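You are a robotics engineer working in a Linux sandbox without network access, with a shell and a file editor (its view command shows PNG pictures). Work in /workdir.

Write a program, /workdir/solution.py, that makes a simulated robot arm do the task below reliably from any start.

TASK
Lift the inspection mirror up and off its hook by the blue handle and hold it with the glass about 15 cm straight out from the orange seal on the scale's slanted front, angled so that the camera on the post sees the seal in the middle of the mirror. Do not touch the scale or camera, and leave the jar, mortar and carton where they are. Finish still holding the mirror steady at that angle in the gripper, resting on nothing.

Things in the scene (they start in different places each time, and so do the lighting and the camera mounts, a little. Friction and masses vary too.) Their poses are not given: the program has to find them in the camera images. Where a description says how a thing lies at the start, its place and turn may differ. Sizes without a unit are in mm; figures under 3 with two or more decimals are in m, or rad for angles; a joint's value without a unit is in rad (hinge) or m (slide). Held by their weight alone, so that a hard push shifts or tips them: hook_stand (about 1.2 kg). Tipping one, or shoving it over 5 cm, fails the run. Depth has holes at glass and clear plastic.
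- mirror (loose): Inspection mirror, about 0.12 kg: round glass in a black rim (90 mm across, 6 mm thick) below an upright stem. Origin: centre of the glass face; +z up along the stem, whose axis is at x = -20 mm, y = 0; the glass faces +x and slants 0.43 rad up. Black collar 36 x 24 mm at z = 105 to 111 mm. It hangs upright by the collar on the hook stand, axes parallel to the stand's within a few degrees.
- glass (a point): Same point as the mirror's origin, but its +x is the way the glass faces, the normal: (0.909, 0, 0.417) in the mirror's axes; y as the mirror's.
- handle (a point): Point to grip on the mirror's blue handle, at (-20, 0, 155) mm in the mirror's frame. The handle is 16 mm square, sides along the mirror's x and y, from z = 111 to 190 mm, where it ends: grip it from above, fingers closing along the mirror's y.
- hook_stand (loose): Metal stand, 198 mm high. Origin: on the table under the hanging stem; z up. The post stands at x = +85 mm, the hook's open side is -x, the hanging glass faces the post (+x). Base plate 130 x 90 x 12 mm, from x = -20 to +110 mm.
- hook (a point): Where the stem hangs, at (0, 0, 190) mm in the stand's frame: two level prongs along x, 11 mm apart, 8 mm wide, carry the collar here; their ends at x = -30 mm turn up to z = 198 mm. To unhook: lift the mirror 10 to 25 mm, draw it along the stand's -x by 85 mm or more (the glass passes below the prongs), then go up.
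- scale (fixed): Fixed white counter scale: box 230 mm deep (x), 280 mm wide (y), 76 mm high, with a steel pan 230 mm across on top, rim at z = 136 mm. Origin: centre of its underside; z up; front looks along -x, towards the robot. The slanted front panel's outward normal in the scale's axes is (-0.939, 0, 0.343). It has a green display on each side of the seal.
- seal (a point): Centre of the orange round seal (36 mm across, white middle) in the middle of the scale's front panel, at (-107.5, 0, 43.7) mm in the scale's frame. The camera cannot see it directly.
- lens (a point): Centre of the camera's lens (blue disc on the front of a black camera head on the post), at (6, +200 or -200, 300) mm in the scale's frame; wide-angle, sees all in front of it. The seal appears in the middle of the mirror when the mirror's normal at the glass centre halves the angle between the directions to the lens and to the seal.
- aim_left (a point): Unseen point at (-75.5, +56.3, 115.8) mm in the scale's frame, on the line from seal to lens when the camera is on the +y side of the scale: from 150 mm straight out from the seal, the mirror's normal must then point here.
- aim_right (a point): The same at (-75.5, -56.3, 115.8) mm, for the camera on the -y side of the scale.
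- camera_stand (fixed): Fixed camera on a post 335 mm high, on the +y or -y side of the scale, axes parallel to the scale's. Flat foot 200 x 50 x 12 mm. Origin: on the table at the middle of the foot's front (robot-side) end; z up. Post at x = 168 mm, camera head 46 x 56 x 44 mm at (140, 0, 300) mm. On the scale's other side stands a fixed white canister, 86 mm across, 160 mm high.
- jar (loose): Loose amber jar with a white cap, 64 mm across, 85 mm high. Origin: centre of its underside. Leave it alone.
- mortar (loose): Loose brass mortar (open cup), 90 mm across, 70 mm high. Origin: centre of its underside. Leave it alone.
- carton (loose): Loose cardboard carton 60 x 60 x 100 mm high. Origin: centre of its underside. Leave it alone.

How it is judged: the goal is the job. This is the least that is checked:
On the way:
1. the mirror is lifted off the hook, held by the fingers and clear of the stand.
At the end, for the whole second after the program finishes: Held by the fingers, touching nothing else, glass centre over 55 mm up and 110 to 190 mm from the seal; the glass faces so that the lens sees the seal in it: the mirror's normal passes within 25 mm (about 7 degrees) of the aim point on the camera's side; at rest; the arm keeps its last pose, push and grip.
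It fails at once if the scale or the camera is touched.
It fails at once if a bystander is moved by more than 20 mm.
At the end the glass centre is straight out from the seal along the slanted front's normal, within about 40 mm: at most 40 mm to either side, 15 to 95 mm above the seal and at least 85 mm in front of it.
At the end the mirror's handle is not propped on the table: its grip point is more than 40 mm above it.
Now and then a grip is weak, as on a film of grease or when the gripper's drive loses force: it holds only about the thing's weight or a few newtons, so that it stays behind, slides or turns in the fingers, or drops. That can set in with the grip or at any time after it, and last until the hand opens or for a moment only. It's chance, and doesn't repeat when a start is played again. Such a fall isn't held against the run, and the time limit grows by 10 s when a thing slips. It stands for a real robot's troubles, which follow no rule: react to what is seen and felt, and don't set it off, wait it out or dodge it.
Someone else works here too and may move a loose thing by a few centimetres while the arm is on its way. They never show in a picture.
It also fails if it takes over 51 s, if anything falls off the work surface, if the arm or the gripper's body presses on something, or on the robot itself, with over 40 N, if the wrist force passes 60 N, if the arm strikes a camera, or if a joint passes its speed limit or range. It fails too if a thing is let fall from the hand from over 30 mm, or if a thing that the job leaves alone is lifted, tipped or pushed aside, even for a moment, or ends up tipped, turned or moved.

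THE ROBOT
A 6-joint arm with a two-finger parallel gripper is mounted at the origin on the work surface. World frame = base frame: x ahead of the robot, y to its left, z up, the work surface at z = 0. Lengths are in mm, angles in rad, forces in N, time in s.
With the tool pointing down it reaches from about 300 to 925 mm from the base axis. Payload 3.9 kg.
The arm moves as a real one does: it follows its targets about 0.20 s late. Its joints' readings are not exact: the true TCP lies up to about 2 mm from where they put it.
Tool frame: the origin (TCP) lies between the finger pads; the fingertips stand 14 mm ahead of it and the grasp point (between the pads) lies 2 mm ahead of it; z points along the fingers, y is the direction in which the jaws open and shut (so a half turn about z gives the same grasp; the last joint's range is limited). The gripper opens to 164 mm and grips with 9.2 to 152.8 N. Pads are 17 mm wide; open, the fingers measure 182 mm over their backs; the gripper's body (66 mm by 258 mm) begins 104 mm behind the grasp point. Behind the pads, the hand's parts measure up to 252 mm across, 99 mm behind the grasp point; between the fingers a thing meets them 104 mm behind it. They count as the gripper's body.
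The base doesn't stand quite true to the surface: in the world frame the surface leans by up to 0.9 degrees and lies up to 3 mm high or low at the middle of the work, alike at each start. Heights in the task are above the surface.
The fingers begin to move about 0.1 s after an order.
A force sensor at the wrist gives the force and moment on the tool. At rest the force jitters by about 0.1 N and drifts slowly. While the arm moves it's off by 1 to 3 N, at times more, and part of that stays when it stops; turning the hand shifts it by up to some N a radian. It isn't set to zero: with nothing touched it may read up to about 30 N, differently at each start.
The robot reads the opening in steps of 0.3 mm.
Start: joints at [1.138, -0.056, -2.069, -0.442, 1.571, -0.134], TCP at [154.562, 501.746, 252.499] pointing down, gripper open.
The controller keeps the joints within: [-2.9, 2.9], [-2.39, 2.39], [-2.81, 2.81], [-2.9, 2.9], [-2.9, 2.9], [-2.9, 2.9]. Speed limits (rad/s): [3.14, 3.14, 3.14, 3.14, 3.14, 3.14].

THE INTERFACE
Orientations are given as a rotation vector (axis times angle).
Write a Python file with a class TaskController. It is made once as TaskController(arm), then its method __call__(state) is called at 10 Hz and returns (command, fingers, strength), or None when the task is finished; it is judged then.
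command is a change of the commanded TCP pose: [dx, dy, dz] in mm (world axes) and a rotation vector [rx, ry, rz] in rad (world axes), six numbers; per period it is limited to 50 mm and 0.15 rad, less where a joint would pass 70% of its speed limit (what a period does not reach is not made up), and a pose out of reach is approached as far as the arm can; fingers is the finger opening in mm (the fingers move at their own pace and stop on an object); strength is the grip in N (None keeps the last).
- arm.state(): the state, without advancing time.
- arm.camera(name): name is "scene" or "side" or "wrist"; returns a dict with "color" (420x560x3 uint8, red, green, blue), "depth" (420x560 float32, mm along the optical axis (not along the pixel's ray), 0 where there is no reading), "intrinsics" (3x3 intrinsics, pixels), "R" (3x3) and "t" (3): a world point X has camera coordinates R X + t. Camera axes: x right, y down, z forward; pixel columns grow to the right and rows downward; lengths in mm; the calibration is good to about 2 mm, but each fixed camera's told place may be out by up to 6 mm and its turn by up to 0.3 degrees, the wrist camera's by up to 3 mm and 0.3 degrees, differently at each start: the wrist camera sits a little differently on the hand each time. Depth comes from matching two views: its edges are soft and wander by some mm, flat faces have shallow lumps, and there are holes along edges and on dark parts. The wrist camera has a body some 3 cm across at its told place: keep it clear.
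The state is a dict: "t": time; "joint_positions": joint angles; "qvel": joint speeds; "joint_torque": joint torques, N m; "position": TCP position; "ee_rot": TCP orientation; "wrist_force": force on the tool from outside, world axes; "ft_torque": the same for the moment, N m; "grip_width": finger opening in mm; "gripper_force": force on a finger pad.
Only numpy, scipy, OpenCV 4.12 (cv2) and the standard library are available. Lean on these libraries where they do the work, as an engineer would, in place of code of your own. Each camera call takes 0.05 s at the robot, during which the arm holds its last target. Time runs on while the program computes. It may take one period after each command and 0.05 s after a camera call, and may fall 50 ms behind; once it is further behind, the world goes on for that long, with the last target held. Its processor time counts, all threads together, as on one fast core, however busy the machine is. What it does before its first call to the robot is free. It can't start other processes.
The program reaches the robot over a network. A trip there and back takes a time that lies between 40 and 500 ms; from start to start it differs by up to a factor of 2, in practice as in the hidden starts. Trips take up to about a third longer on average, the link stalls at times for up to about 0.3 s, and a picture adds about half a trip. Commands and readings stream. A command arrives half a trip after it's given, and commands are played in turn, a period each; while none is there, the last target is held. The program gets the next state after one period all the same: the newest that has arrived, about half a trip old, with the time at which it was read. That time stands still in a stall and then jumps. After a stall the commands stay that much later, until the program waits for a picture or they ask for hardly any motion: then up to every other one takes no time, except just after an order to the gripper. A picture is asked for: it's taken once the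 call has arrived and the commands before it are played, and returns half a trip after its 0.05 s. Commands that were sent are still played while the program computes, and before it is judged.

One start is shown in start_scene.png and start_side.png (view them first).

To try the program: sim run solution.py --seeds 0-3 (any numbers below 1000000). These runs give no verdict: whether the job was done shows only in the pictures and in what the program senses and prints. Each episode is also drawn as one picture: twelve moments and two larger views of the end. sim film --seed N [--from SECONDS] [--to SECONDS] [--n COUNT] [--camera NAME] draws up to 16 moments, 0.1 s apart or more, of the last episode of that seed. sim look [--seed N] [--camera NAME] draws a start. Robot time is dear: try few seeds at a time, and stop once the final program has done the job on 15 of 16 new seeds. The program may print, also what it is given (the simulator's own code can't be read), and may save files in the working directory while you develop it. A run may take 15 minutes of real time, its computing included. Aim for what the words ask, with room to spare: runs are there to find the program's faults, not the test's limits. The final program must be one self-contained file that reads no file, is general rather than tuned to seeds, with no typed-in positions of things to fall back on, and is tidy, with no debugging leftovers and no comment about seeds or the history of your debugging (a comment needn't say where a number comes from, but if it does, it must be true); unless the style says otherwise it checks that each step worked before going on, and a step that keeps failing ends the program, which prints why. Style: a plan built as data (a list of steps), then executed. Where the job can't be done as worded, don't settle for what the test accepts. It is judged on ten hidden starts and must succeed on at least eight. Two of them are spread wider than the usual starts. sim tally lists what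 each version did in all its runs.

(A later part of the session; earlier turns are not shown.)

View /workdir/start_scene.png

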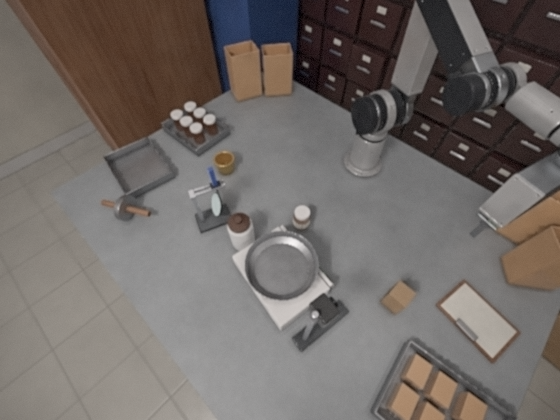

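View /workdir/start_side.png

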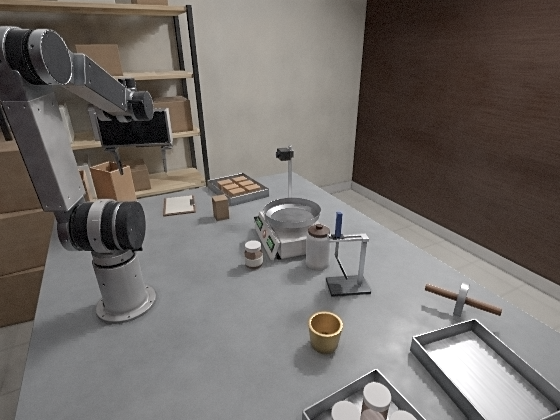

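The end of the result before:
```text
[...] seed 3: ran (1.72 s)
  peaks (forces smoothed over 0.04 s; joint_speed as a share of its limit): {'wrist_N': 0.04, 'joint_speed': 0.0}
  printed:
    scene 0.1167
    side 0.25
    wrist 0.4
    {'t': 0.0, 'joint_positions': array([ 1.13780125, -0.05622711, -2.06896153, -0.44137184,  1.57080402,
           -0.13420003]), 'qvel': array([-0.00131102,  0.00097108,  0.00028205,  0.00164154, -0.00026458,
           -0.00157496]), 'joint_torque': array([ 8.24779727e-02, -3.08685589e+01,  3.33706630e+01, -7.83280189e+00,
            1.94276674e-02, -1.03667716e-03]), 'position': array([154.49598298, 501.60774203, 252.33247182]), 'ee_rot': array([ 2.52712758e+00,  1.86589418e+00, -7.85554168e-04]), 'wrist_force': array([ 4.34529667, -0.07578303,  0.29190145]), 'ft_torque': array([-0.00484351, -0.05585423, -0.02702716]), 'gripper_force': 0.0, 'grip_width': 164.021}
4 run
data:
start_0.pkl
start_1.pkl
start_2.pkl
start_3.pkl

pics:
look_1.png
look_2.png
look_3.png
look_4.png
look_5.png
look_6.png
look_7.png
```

```bash
cd /workdir; cat > util.py <<'E'
import pickle,numpy as np,cv2
from scipy.spatial.transform import Rotation as Rot
np.set_printoptions(precision=3,suppress=True,linewidth=150)
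def cloud(c):
    K=np.array(c['intrinsics']);d=c['depth'];v,u=np.mgrid[:420,:560]
    P=np.stack([(u-K[0,2])/K[0,0]*d,(v-K[1,2])/K[1,1]*d,d],-1)
    return (P-c['t'])@np.array(c['R']), d>0
def top(c,x0=100,x1=1000,y0=-600,y1=600,r=2,zmax=350):
    P,ok=cloud(c);col=c['color'][ok];P=P[ok]
    m=(P[:,0]>x0)&(P[:,0]<x1)&(P[:,1]>y0)&(P[:,1]<y1)&(P[:,2]<zmax);P=P[m];col=col[m]
    o=np.argsort(P[:,2]);P=P[o];col=col[o]
    H=int((x1-x0)/r)+1;W=int((y1-y0)/r)+1
    a=np.zeros((H,W,3),np.uint8);b=a.copy()
    i=((x1-P[:,0])/r).astype(int);j=((y1-P[:,1])/r).astype(int)
    a[i,j]=col[:,::-1];b[i,j]=cv2.applyColorMap(np.clip(P[:,2]/zmax*255+8,0,255).astype(np.uint8)[:,None],cv2.COLORMAP_TURBO)[:,0]
    return a,b
def dep(c,lo,hi):
    d=c['depth'];im=cv2.applyColorMap(np.clip((d-lo)/(hi-lo)*255,0,255).astype(np.uint8),cv2.COLORMAP_TURBO);im[d==0]=0;return im
E
python3 -c "
from util import *
for k in range(4):
  d=pickle.load(open(f'data/start_{k}.pkl','rb'))
  for n in ('scene','side','wrist'):
    c=d[n];print(n,c['intrinsics'].ravel(),-c['R'].T@c['t'],c['R'][2])
  s=d['state'];Rt=Rot.from_rotvec(s['ee_rot']).as_matrix();c=d['wrist']
  print(Rt.T@(-c['R'].T@c['t']-s['position']),'\n',Rt.T@c['R'].T)
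print(Rt)
d=pickle.load(open(f'data/start_0.pkl','rb'))
a=np.hstack([dep(d['scene'],600,1800),dep(d['side'],400,1800),dep(d['wrist'],50,500)])
b=np.hstack([d[n]['color'][...,::-1] for n in ('scene','side','wrist')])
cv2.imwrite('m.png',np.vstack([a,b]))
cv2.imwrite('n.png',np.vstack([np.hstack(top(d[n])) for n in ('scene','side')]))
"
```

View /workdir/m.png

View /workdir/n.png

```text
scene [278.679   0.    283.305   0.    278.679 211.097   0.      0.      1.   ] [902.303 373.851 948.042] [-0.383 -0.399 -0.833]
side [340.608   0.    282.486   0.    340.608 208.406   0.      0.      1.   ] [  65.343 -919.466  749.193] [ 0.414  0.775 -0.477]
wrist [419.103   0.    284.92    0.    419.103 211.257   0.      0.      1.   ] [179.288 579.496 473.127] [-0.068 -0.22  -0.973]
[  81.611    0.748 -220.839] 
 [[ 0.    -0.973 -0.23 ]
 [ 1.     0.    -0.   ]
 [ 0.    -0.23   0.973]]
scene [278.679   0.    283.305   0.    278.679 211.097   0.      0.      1.   ] [901.525 358.43  949.535] [-0.385 -0.384 -0.84 ]
side [340.608   0.    282.486   0.    340.608 208.406   0.      0.      1.   ] [  49.097 -914.377  713.615] [ 0.418  0.789 -0.451]
wrist [419.103   0.    284.92    0.    419.103 211.257   0.      0.      1.   ] [179.285 579.497 473.121] [-0.068 -0.22  -0.973]
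[  81.612    0.744 -220.834] 
 [[ 0.    -0.973 -0.23 ]
 [ 1.     0.    -0.   ]
 [ 0.    -0.23   0.973]]
scene [278.679   0.    283.305   0.    278.679 211.097   0.      0.      1.   ] [885.82  345.94  924.271] [-0.397 -0.36  -0.845]
side [340.608   0.    282.486   0.    340.608 208.406   0.      0.      1.   ] [  69.099 -923.706  727.499] [ 0.401  0.791 -0.462]
wrist [419.103   0.    284.92    0.    419.103 211.257   0.      0.      1.   ] [179.287 579.498 473.119] [-0.068 -0.22  -0.973]
[  81.612    0.745 -220.831] 
 [[ 0.    -0.973 -0.23 ]
 [ 1.     0.    -0.   ]
 [ 0.    -0.23   0.973]]
scene [278.679   0.    283.305   0.    278.679 211.097   0.      0.      1.   ] [882.976 367.897 962.333] [-0.38  -0.379 -0.844]
side [340.608   0.    282.486   0.    340.608 208.406   0.      0.      1.   ] [  69.551 -938.239  713.287] [ 0.404  0.796 -0.45 ]
wrist [419.103   0.    284.92    0.    419.103 211.257   0.      0.      1.   ] [179.284 579.499 473.114] [-0.068 -0.22  -0.973]
[  81.612    0.739 -220.821] 
 [[ 0.    -0.973 -0.23 ]
 [ 1.     0.    -0.   ]
 [ 0.    -0.23   0.973]]
[[ 0.294  0.956 -0.   ]
 [ 0.956 -0.294 -0.001]
 [-0.001 -0.    -1.   ]]
```

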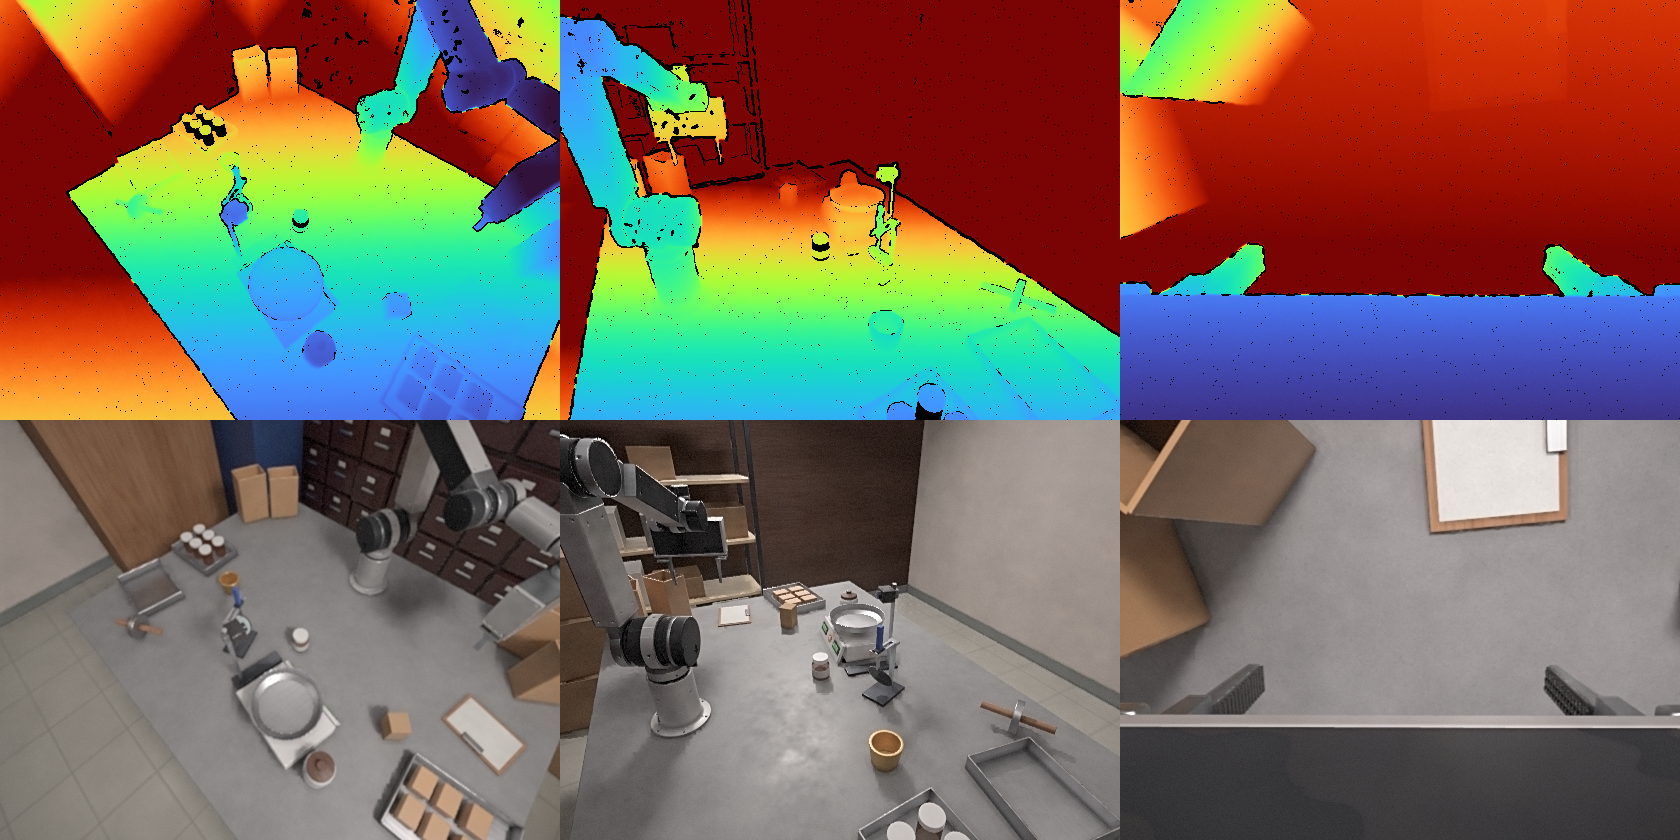

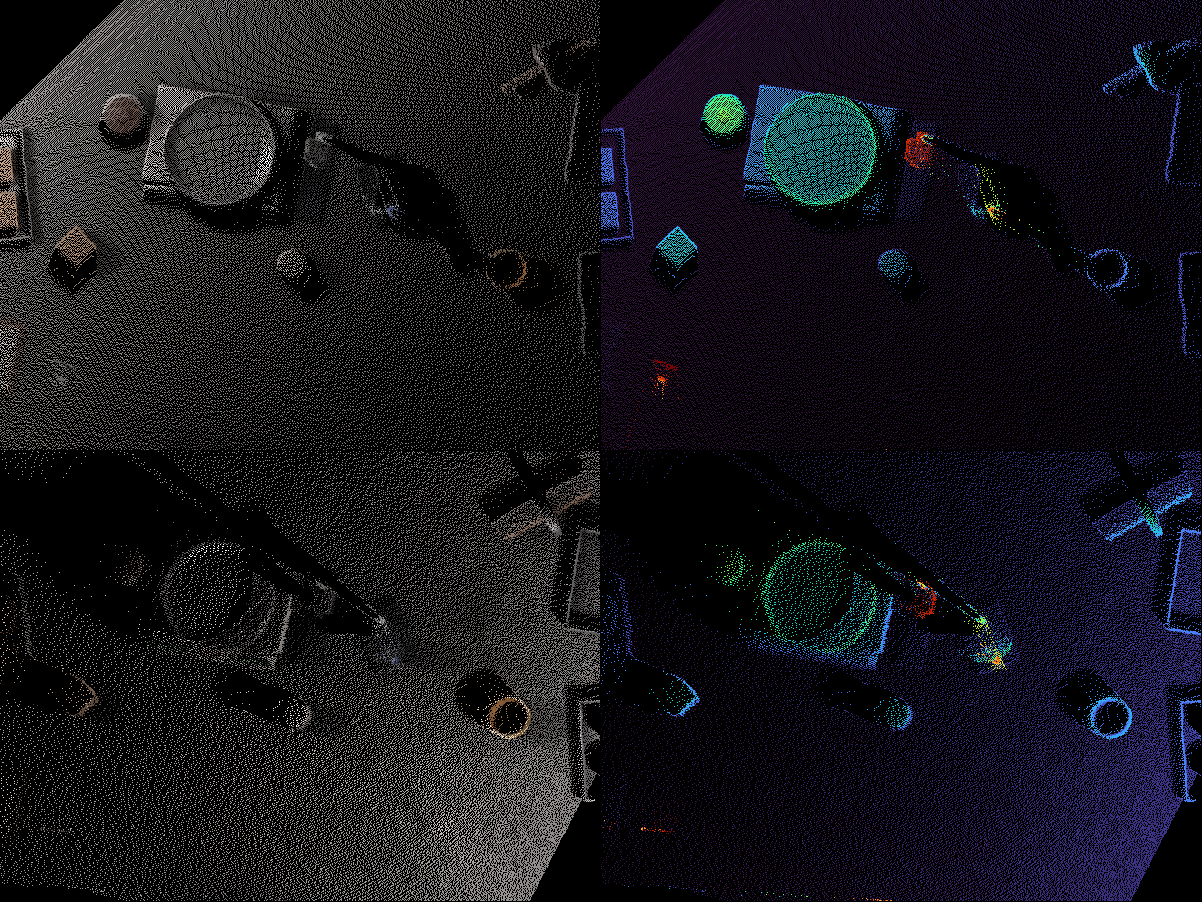

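```bash
cd /workdir; python3 -c "
from util import *
rows=[]
for k in range(4):
  d=pickle.load(open(f'data/start_{k}.pkl','rb'))
  a=cv2.resize(d['side']['color'][140:340,200:420,::-1],None,fx=3,fy=3,interpolation=cv2.INTER_CUBIC)
  rows.append(a)
  for n in ('scene','side'):
    c=d[n];P,ok=cloud(c);h=cv2.cvtColor(c['color'],cv2.COLOR_RGB2HSV)
    m=ok&(h[...,0]>100)&(h[...,0]<130)&(h[...,1]>90)&(P[...,2]>170)&(P[...,2]<300)&(np.hypot(P[...,0],P[...,1])<950)&(P[...,0]>100)
    print(k,n,m.sum(),np.median(P[m],0),P[m].std(0),np.median(h[m],0))
    m=ok&(abs(P[...,2])<25)&(P[...,0]>200)&(P[...,0]<900)&(abs(P[...,1])<450);Q=P[m]
    for i in range(4):
      A=np.c_[Q[:,:2]-[500,0],np.ones(len(Q))];w=np.linalg.lstsq(A,Q[:,2],rcond=None)[0];r=Q[:,2]-A@w;Q=Q[abs(r)<2.5*r.std()]
    print('   plane',w*[1000,1000,1],r.std())
cv2.imwrite('m.png',np.vstack([np.hstack(rows[:2]),np.hstack(rows[2:])]))
"
```

View /workdir/m.png

```text
0 scene 52 [ 582.271 -179.502  230.904] [ 2.455  6.197 20.956] [114.  106.  123.5]
   plane [ 2.274 -8.588 -9.938] 1.8907916459521368
0 side 73 [ 579.269 -192.571  243.321] [ 3.586  6.713 20.811] [115. 104.  75.]
   plane [  5.601 -12.143  -0.579] 1.7216237041030247
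1 scene 71 [ 649.066 -164.045  246.116] [ 4.819  8.686 23.627] [113. 102. 113.]
   plane [  3.274 -15.494  -2.473] 1.897642264786574
1 side 109 [ 639.996 -180.132  234.269] [12.794 23.248 22.8  ] [114. 117.  53.]
   plane [  1.806 -18.813  -5.825] 1.686951610892627
2 scene 42 [ 581.171 -274.069  240.29 ] [ 2.258  6.624 19.354] [114. 104. 101.]
   plane [  2.67  -11.168  -9.058] 1.8382136675800456
2 side 106 [ 574.244 -289.178  233.744] [ 7.554  7.925 24.029] [115.  124.5  40. ]
   plane [ -0.841 -14.284  -7.315] 1.812371479720487
3 scene 38 [ 616.325 -136.711  255.935] [ 2.312  2.347 19.023] [113.   98.5 111. ]
   plane [-2.485 -9.932  0.35 ] 1.8765898057489216
3 side 89 [ 611.969 -149.28   236.092] [ 4.28   6.135 19.354] [114. 109.  85.]
   plane [ -3.715 -11.382  -4.355] 1.6690714802801871
```

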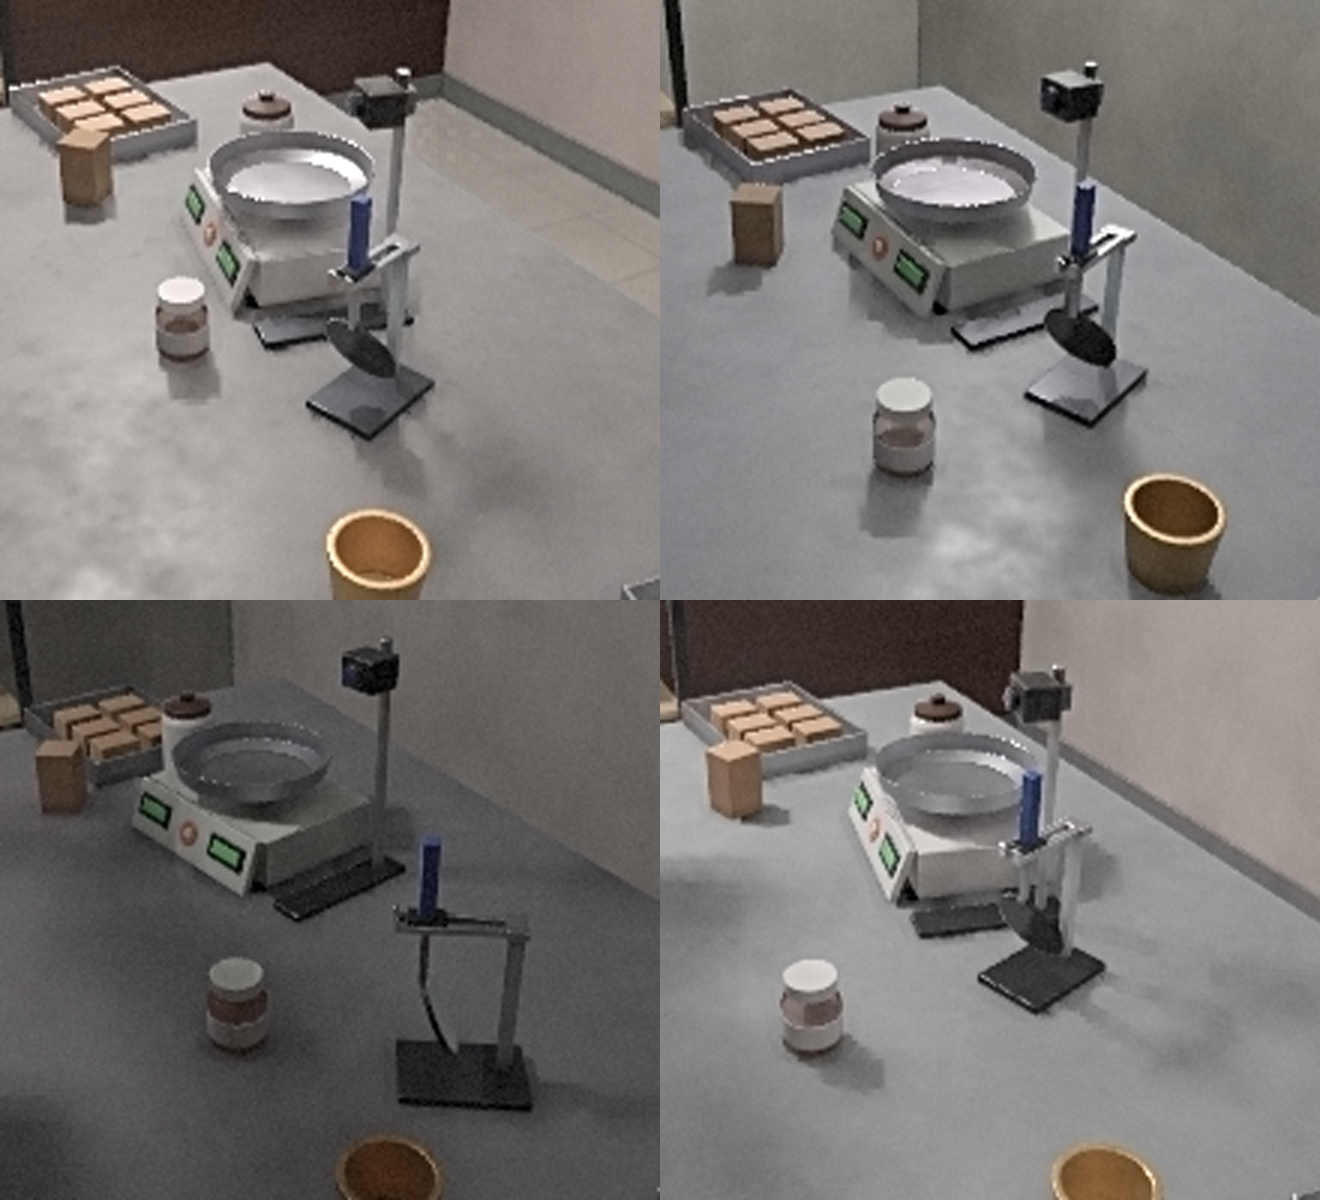

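```bash
cd /workdir; cat > cap2.py <<'E'
import numpy as np, pickle, os, cv2
from scipy.spatial.transform import Rotation as Rot
def cloud(c):
    K=np.array(c['intrinsics']);d=c['depth'];v,u=np.mgrid[:420,:560]
    P=np.stack([(u-K[0,2])/K[0,0]*d,(v-K[1,2])/K[1,1]*d,d],-1)
    return (P-c['t'])@np.array(c['R']), d>0
def ori(yaw,tilt=0): return Rot.from_euler('z',yaw)*Rot.from_euler('y',-tilt)*Rot.from_euler('x',np.pi)
class TaskController:
    def __init__(s, arm):
        s.arm=arm; s.g=None; s.d={'log':[]}
    def __call__(s, st):
        s.st=st; s.d['log'].append(st)
        if s.g is None:
            s.p=st['position'].copy(); s.r=Rot.from_rotvec(st['ee_rot']); s.g=s.run(); s.w=164
        c=next(s.g,None)
        if c is None:
            k=len([f for f in os.listdir('/workdir/data') if f.startswith('look')])
            pickle.dump(s.d,open(f'/workdir/data/look_{k}.pkl','wb')); return None
        return c,s.w,None
    def move(s,p,r,v=300,w=0.9):
        p0,r0=s.p,s.r; rv=(r*r0.inv()).as_rotvec()
        n=int(max(4,15.7*np.linalg.norm(p-p0)/v,15.7*np.linalg.norm(rv)/w))
        for i in range(1,n+1):
            f=(1-np.cos(np.pi*i/n))/2
            q=p0+f*(p-p0); o=Rot.from_rotvec(rv*f)*r0
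            c=np.r_[q-s.p,(o*s.r.inv()).as_rotvec()]; s.p,s.r=q,o
            yield c
        for i in range(6): yield np.zeros(6)
        print(s.st['t'],s.st['position']-s.p,s.st['joint_positions'])
    def snap(s,k,n='wrist'):
        s.d[k]=s.arm.camera(n); s.d[k]['state']=s.arm.state(); return s.d[k]
    def run(s):
        s.snap('scene','scene'); c=s.snap('side','side')
        P,ok=cloud(c);h=cv2.cvtColor(c['color'],cv2.COLOR_RGB2HSV)
        ok&=(np.hypot(P[...,0],P[...,1])<950)&(P[...,0]>100)
        H=np.median(P[ok&(h[...,0]>100)&(h[...,0]<130)&(h[...,1]>90)&(P[...,2]>170)&(P[...,2]<280)],0)
        G=P[ok&(h[...,0]>45)&(h[...,0]<85)&(h[...,1]>70)&(h[...,2]>50)&(P[...,2]>10)&(P[...,2]<90)].mean(0)
        print(H,G)
        yield from s.move(s.p+[0,0,130],s.r)
        a=np.arctan2(G[1],G[0]); u=np.array([np.cos(a),np.sin(a),0])
        yield from s.move(G*[1,1,0]-170*u+[0,0,330],ori(a,0.5),v=400)
        s.snap('scale')
        a=np.arctan2(H[1],H[0]); u=np.array([np.cos(a),np.sin(a),0])
        yield from s.move(H*[1,1,0]-60*u+[0,0,380],ori(a,0.25),v=400)
        s.snap('stand0')
        yield from s.move(H*[1,1,0]+[0,0,330],ori(a,0))
        s.snap('stand1')
E
sim run cap2.py --seeds 4-6; python3 -c "
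from util import *
rows=[]
for k in range(3):
  d=pickle.load(open(f'data/look_{k}.pkl','rb'))
  rows.append(np.hstack([d[n]['color'][...,::-1] for n in ('scale','stand0','stand1')]))
rows.append(np.hstack([dep(d[n],200,700) for n in ('scale','stand0','stand1')]))
cv2.imwrite('m.png',np.vstack(rows))"
```

View /workdir/m.png

```text
seed 4: ran (8.55 s)
  peaks (forces smoothed over 0.04 s; joint_speed as a share of its limit): {'wrist_N': 3.47, 'joint_speed': 0.32}
  printed:
    [ 597.61767228 -220.52416467  238.38150291] [605.87637719 184.22748121  45.58236247]
    1.425 [ 0.03834995  0.08062201 -0.26136755] [ 1.13780113 -0.13601615 -1.76062257 -0.05333053  1.57079553 -0.13420418]
    3.8333 [-0.01628588  0.27764367  0.3481036 ] [ 0.07725644 -0.47559634 -2.54047413 -0.98487302  1.67469258 -0.19211925]
    5.875 [-0.14582988  0.93126524  0.06757606] [-0.49211317 -0.14697376 -1.95773594 -0.48863108  1.6059712  -0.13576945]
    7.0833 [-0.11975405 -0.00339102  0.55882929] [-0.46409612  0.14563874 -1.62478657 -0.20116466  1.57085561 -0.110281  ]
seed 5: ran (9.04 s)
  peaks (forces smoothed over 0.04 s; joint_speed as a share of its limit): {'wrist_N': 3.45, 'joint_speed': 0.32}
  printed:
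    [ 521.9910614  -319.52713709  239.69863631] [546.66581666 204.4776242   56.41690467]
    1.5833 [ 0.03932113  0.08182295 -0.19430159] [ 1.13779942 -0.13604317 -1.76047101 -0.05319134  1.5707995  -0.13419778]
    3.9833 [-0.02019581  0.29206872  0.32610542] [ 0.09973688 -0.68243408 -2.59758752 -0.83103134  1.69360951 -0.2279654 ]
    6.4667 [0.0727924  0.38019624 0.20132555] [-0.69561579 -0.20948823 -2.00590401 -0.47374522  1.60717606 -0.14224605]
    7.6 [-0.11335954  0.05711151  0.53061879] [-0.66435523  0.08722362 -1.69146723 -0.20934144  1.57083467 -0.11479212]
seed 6: ran (8.27 s)
  peaks (forces smoothed over 0.04 s; joint_speed as a share of its limit): {'wrist_N': 3.42, 'joint_speed': 0.34}
  printed:
    [ 516.65904003 -144.75802144  241.77089681] [552.53891052 128.83526308  52.40348501]
    1.4583 [ 0.03535127  0.08218135 -0.21283612] [ 1.13779822 -0.13603427 -1.76050656 -0.05321806  1.57079697 -0.13420125]
    4.0583 [0.00161202 0.26962397 0.27270554] [-0.04597594 -0.75806031 -2.60987691 -0.76575732  1.70149009 -0.24294477]
    5.6917 [0.00436698 0.4656004  0.10826257] [-0.44697501 -0.4122255  -2.13328976 -0.39734316  1.61406567 -0.16912175]
    6.8083 [-0.10182654  0.03330048  0.53016069] [-0.40450754 -0.09292003 -1.87105388 -0.20888512  1.57088044 -0.13106311]
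seed 4 drawn, picture: /workdir/pics/film_7_4.png
seed 5 drawn, picture: /workdir/pics/film_7_5.png
seed 6 drawn, picture: /workdir/pics/film_7_6.png
3 run
```

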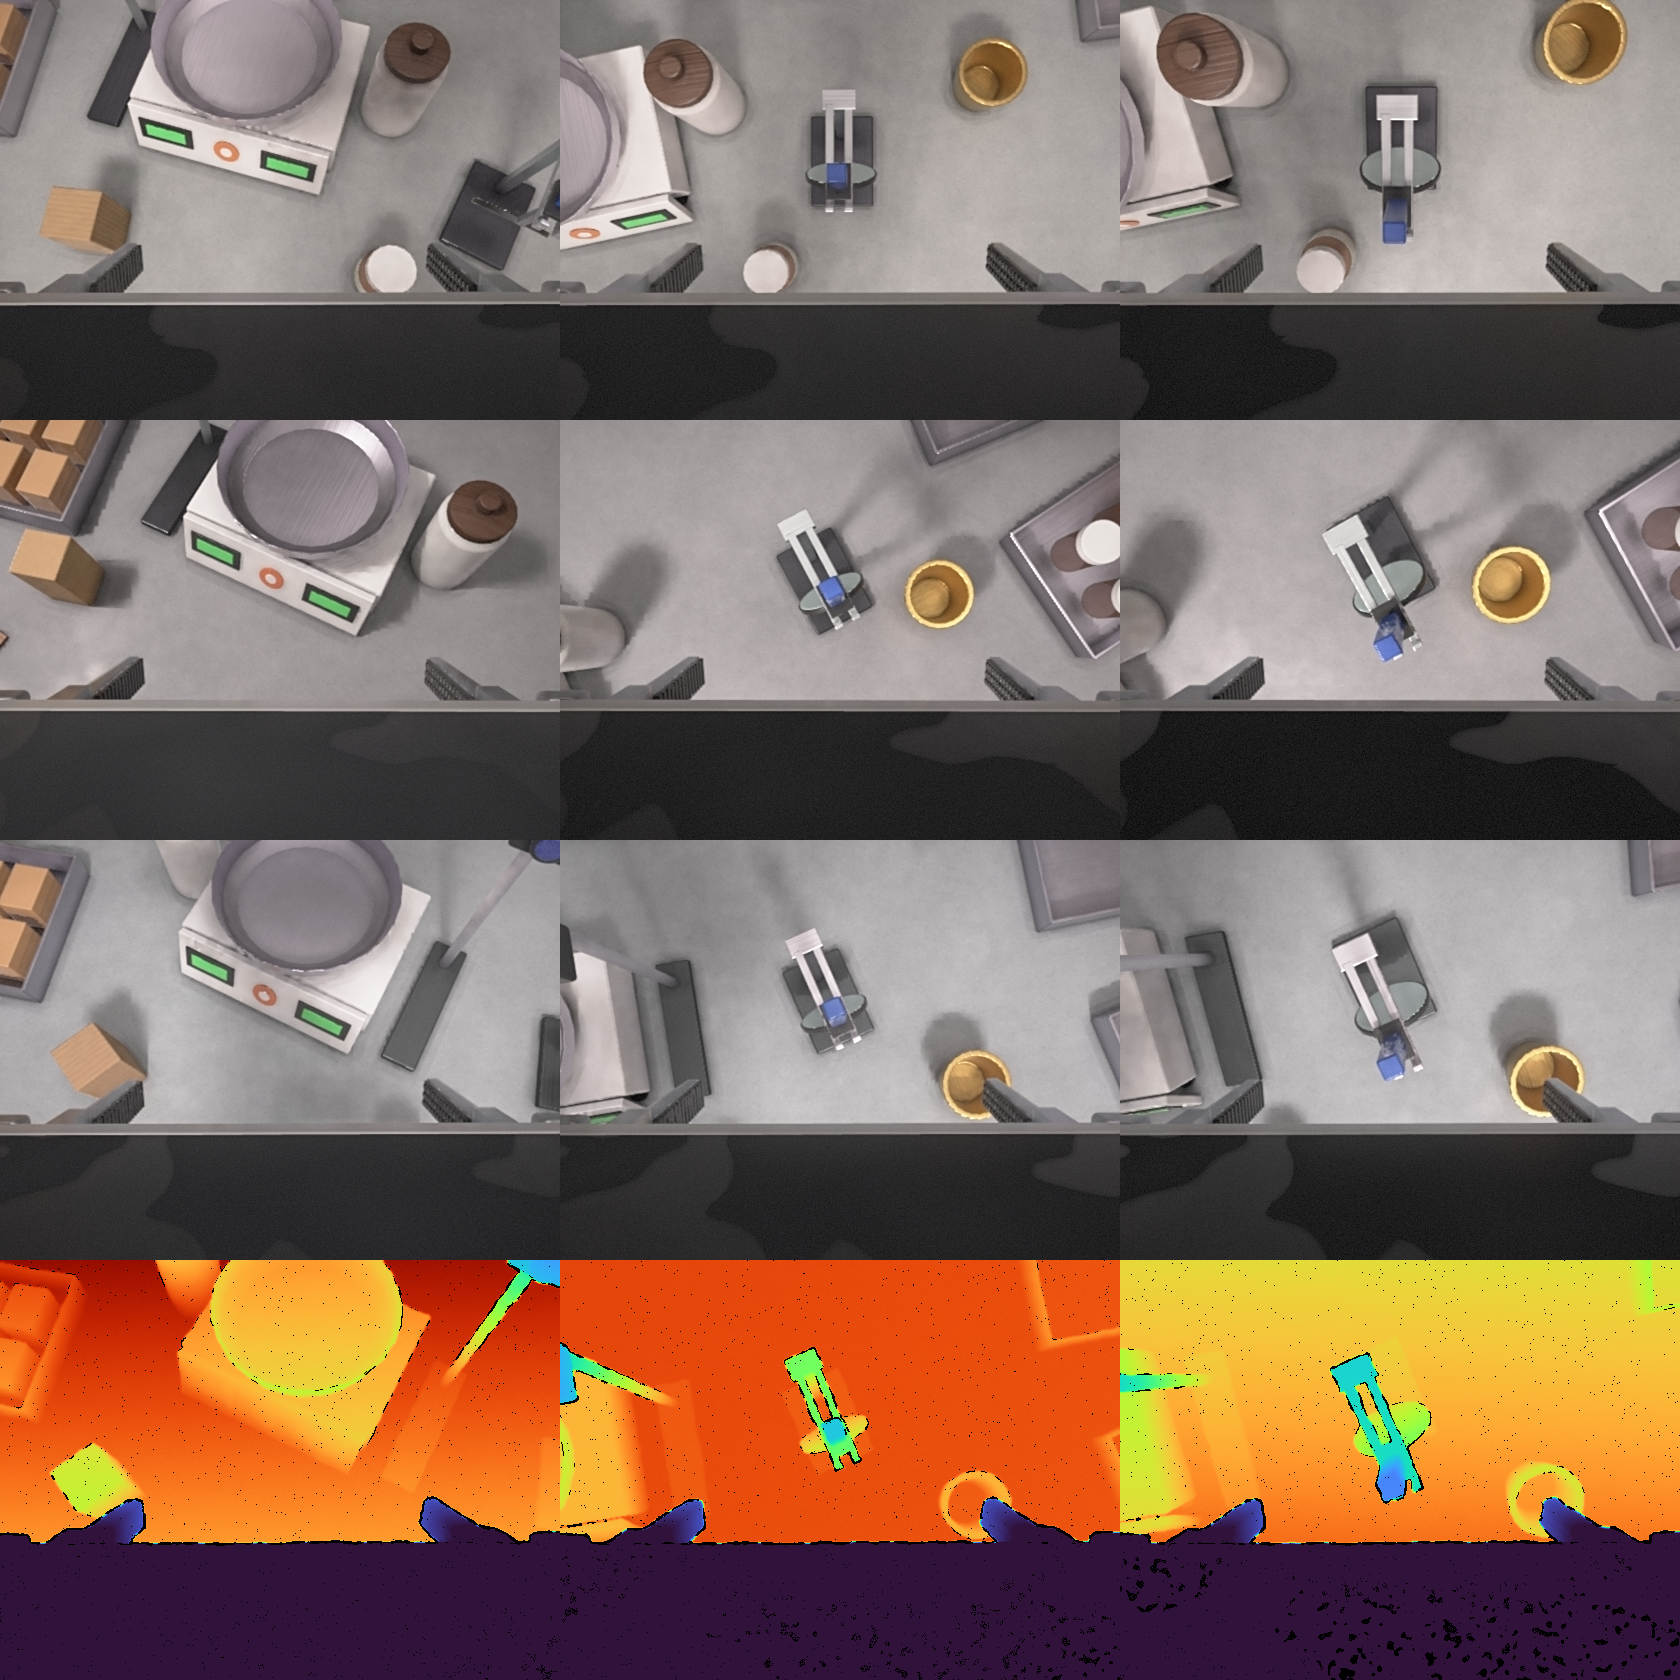

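```bash
cd /workdir; cat > kin.py <<'E'
from util import *
from scipy.optimize import least_squares
L=[s for k in range(3) for s in pickle.load(open(f'data/look_{k}.pkl','rb'))['log']]
q=np.array([s['joint_positions'] for s in L]);p=np.array([s['position'] for s in L]);R=Rot.from_rotvec([s['ee_rot'] for s in L])
import itertools
E=lambda a,v:Rot.from_euler(a,v)
best=[]
for s2,s5,s6,ax5 in itertools.product([1,-1],[1,-1],[1,-1],'xz'):
  for ax6 in 'xyz':
    M=E('z',q[:,0])*E('y',s2*(q[:,1]-q[:,2]+q[:,3]-np.pi/2))*E(ax5,s5*(q[:,4]-np.pi/2))*E(ax6,s6*q[:,5])
    D=M.inv()*R;best.append(((D*D[0].inv()).magnitude().max(),s2,s5,s6,ax5,ax6,D[0].as_matrix().round(2).tolist()))
best.sort();print(best[:2])
_,s2,s5,s6,ax5,ax6,_=best[0]
R1=E('z',q[:,0]);R2=R1*E('y',s2*q[:,1]);R3=R1*E('y',s2*(q[:,1]-q[:,2]));R4=R1*E('y',s2*(q[:,1]-q[:,2]+q[:,3]-np.pi/2))
A=np.stack([np.tile([0,0,1.],(len(q),1)),R1.apply([0,1,0]),R2.apply([0,0,1]),R3.apply([0,0,1]),R4.apply([1,0,0]),R.apply([0,0,1])],-1).reshape(-1,6)
w=np.linalg.lstsq(A,p.ravel(),rcond=None)[0];print(w,abs(A@w-p.ravel()).max())
E
python3 kin.py; python3 -c "
from util import *
rows=[]
for k in range(3):
  d=pickle.load(open(f'data/look_{k}.pkl','rb'));r=[]
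  for n in ('stand0','stand1'):
    c=d[n];P,ok=cloud(c);h=cv2.cvtColor(c['color'],cv2.COLOR_RGB2HSV)
    m=ok&(h[...,0]>100)&(h[...,0]<130)&(h[...,1]>90)&(P[...,2]>170)&(P[...,2]<300)
    H=np.median(P[m&(P[...,2]>np.percentile(P[m][:,2],90)-4)],0);print(H,np.median(h[m],0))
    m=ok&(np.hypot(*(P[...,:2]-H[:2]).transpose(2,0,1))<130)&(P[...,2]<290)
    Q=P[m]-H*[1,1,0];col=c['color'][m][:,::-1]
    T=Q[(Q[:,2]>178)&(Q[:,2]<200)];u=np.linalg.eigh(np.cov(T[:,:2].T))[1][:,1];u*=np.sign(u@T[:,:2].mean(0));print(np.degrees(np.arctan2(u[1],u[0])),T[:,:2].mean(0)@[-u[1],u[0]])
    x=Q[:,:2]@u;y=Q[:,:2]@[-u[1],u[0]]
    im=np.full((600,400,3),255,np.uint8);s=abs(y)<50
    im[np.clip(580-Q[s,2]*2,0,599).astype(int),np.clip(130+x[s]*2,0,399).astype(int)]=col[s]*.7
    r.append(im)
    im=np.full((600,400,3),255,np.uint8);s=Q[:,2]>30
    im[np.clip(400-x[s]*3,0,599).astype(int),np.clip(200-y[s]*3,0,399).astype(int)]=cv2.applyColorMap((Q[s,2]/280*255).clip(0,255).astype(np.uint8)[:,None],cv2.COLORMAP_TURBO)[:,0]
    r.append(im)
  rows.append(np.hstack(r))
cv2.imwrite('m.png',np.vstack(rows[:2]))"
```

View /workdir/m.png

```text
[(np.float64(9.677247403832651e-16), 1, 1, -1, 'x', 'z', [[1.0, -0.0, -0.0], [-0.0, -1.0, -0.0], [-0.0, 0.0, -1.0]]), (np.float64(0.06539589774555976), 1, 1, -1, 'z', 'x', [[0.99, 0.13, 0.0], [0.13, -0.98, -0.13], [-0.02, 0.13, -0.99]])]
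[273.52  70.23 422.98 355.59 222.65 291.29] 1.2505552149377763e-12
[ 519.117 -138.275  279.22 ] [114. 112. 145.]
-15.313356595987914 -0.8170254141920212
[ 522.007 -139.283  279.436] [115. 110. 148.]
-12.319274450741373 -3.6798736413256417
[ 531.59  -312.73   280.739] [113. 124. 197.]
-3.7149272324819576 -0.20814681459754283
[ 533.825 -313.835  279.71 ] [114. 121. 192.]
-0.4956059496765664 -3.767831814356865
[ 605.298 -213.745  277.959] [114. 106. 191.]
3.4513458185421095 -0.17498713590060438
[ 607.    -214.163  277.436] [113. 113. 203.]
6.620053447676114 -3.5378073807518993
```

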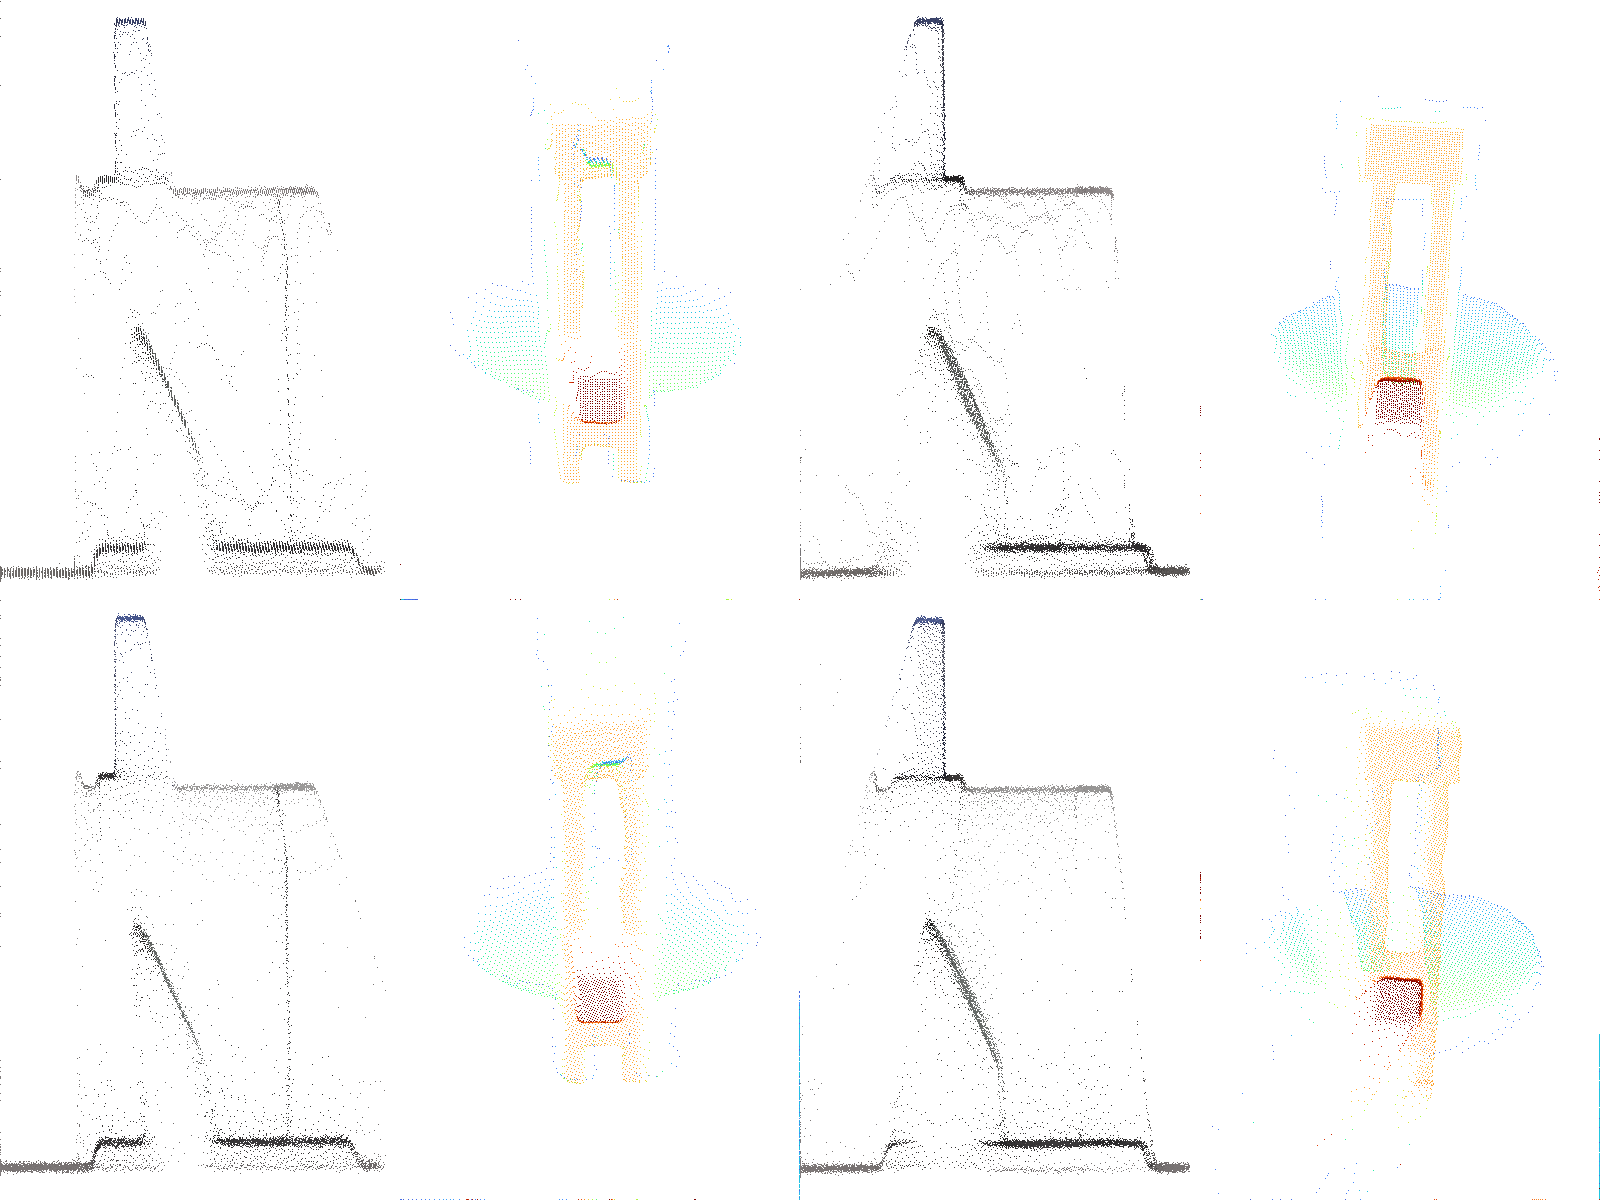

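```bash
cd /workdir; cat > t.py <<'E'
from util import *
ims=[]
for f,n in [(f'start_{k}','wrist') for k in range(4)]+[(f'look_{k}',n) for k in range(3) for n in ('scale','stand1')]:
  d=pickle.load(open(f'data/{f}.pkl','rb'));c=d[n];s=c.get('state',d.get('state'))
  P,ok=cloud(c);Rt=Rot.from_rotvec(s['ee_rot']).as_matrix();Q=(P[ok]-s['position'])@Rt
  m=(abs(Q[:,0])<20)&(Q[:,2]>-50)&(Q[:,2]<25)&(abs(Q[:,1])<110);F=Q[m]
  pad=F[(abs(F[:,0])<5)&(F[:,2]>-20)&(F[:,2]<5)]
  l,r=np.median(pad[pad[:,1]>0,1]),np.median(pad[pad[:,1]<0,1])
  e=F[(abs(F[:,1]-(l+r)/2)>85)&(F[:,2]>-35)&(F[:,2]<0)]
  print(f,n,len(pad),round((l+r)/2,2),round(l-r,2),'x',np.median(e[:,0]).round(2),len(e))
  im=np.full((300,1000,3),255,np.uint8)
  im[((F[:,2]+50)*4).astype(int),((F[:,1]+110)*3.5).astype(int)]=0
  im[((F[:,2]+50)*4).astype(int),((F[:,0]+25)*4+780).astype(int)]=0
  ims.append(im)
cv2.imwrite('m.png',np.vstack(ims[:3]))
for k in range(3):
  d=pickle.load(open(f'data/look_{k}.pkl','rb'));c=d['scale'];P,ok=cloud(c);h=cv2.cvtColor(c['color'],cv2.COLOR_RGB2HSV)
  g=ok&(h[...,0]>45)&(h[...,0]<85)&(h[...,1]>70)&(h[...,2]>50)&(P[...,2]>10)&(P[...,2]<90)
  n,lab,st,_=cv2.connectedComponentsWithStats(g.astype(np.uint8));o=np.argsort(-st[1:,4])[:2]+1
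  A,B=[P[lab==i].mean(0) for i in o];
  if A[1]<B[1]:A,B=B,A
  M=(A+B)/2;y=A-B;print(st[1:,4],M,np.linalg.norm(y),np.degrees(np.arctan2(-y[0],y[1])),y[2],np.median(h[g],0))
  o=ok&(h[...,0]<20)&(h[...,1]>90)&(np.linalg.norm(P-M,axis=-1)<28);print(o.sum(),P[o].mean(0),np.median(h[o],0))
  y/=np.linalg.norm(y);x=np.cross(y,[0,0,1]);Q=(P[ok]-M)@np.c_[x,y,[0,0,1]]
  pn=Q[(abs(Q@[-.939,0,.343])<6)&(abs(Q[:,1])<120)&(abs(Q[:,2])<22)];nn=np.linalg.eigh(np.cov(pn.T))[1][:,0];print('normal',nn)
  rim=Q[(Q[:,2]>85)&(Q[:,2]<100)&(np.hypot(Q[:,0]-110,Q[:,1])<140)];w=np.linalg.lstsq(np.c_[2*rim[:,:2],np.ones(len(rim))],(rim[:,:2]**2).sum(1),rcond=None)[0];print('pan',w[:2],np.sqrt(w[2]+w[:2]@w[:2]))
  for n in('scale','stand0','stand1'):
    P,ok=cloud(d[n]);Q=P[ok&(abs(P[...,2])<10)]
    for i in range(4):
      A=np.c_[Q[:,:2]-[500,0],np.ones(len(Q))];w=np.linalg.lstsq(A,Q[:,2],rcond=None)[0];r=Q[:,2]-A@w;Q=Q[abs(r)<2.5*r.std()]
    print('   plane',w*[1000,1000,1],r.std())
E
python3 t.py
```

View /workdir/m.png

```text
start_0 wrist 650 -0.45 164.35 x 6.45 666
start_1 wrist 613 -0.73 163.99 x 8.96 636
start_2 wrist 622 -2.78 163.84 x 7.57 654
start_3 wrist 659 -0.05 164.5 x 7.25 682
look_0 scale 638 -0.04 164.57 x 8.25 681
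look_0 stand1 623 -0.05 164.51 x 8.24 647
look_1 scale 519 -0.14 163.34 x 11.17 607
look_1 stand1 489 -0.06 163.68 x 11.21 611
look_2 scale 605 -1.08 163.31 x 9.39 607
look_2 stand1 626 -0.9 163.22 x 9.31 598
[561 576] [555.51  210.551  48.257] 170.72199131008077 -3.456875553579922 -1.7607820727575785 [ 60.  97. 198.]
268 [555.89  209.748  45.844] [ 10. 123. 208.]
normal [ 0.928 -0.004 -0.373]
pan [116.063   0.507] 112.9641180118259
   plane [ 0.307 -9.199  1.11 ] 0.9816901762840673
   plane [  2.508 -10.143   2.367] 1.0157272454833737
   plane [  2.222 -11.421   2.225] 0.9386352205096731
[510 571] [551.035 225.6    48.968] 169.3507458183713 -5.938535667979796 -2.1632710299192937 [ 60.  95. 184.]
265 [551.609 225.235  46.485] [  8. 126. 184.]
normal [ 0.929 -0.004 -0.371]
pan [115.354   0.219] 111.48963349982532
   plane [ 1.343 -8.695  1.702] 0.9791589578062655
   plane [  4.123 -11.256   2.842] 0.9637826427758035
   plane [  3.073 -13.76    1.092] 0.9129250797483218
[445 466] [613.883 214.613  47.614] 170.63698471148476 -10.763020115749544 -2.414493824910693 [ 61.  89. 183.]
233 [614.446 214.731  45.475] [  7. 114. 164.]
normal [ 0.922 -0.005 -0.388]
pan [118.698  -4.721] 105.87164338151851
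   plane [  0.6   -10.429   0.114] 0.975478021094928
   plane [  2.649 -11.288   1.011] 1.0164062066220652
   plane [  2.267 -11.977   0.357] 0.9442163408211598
```

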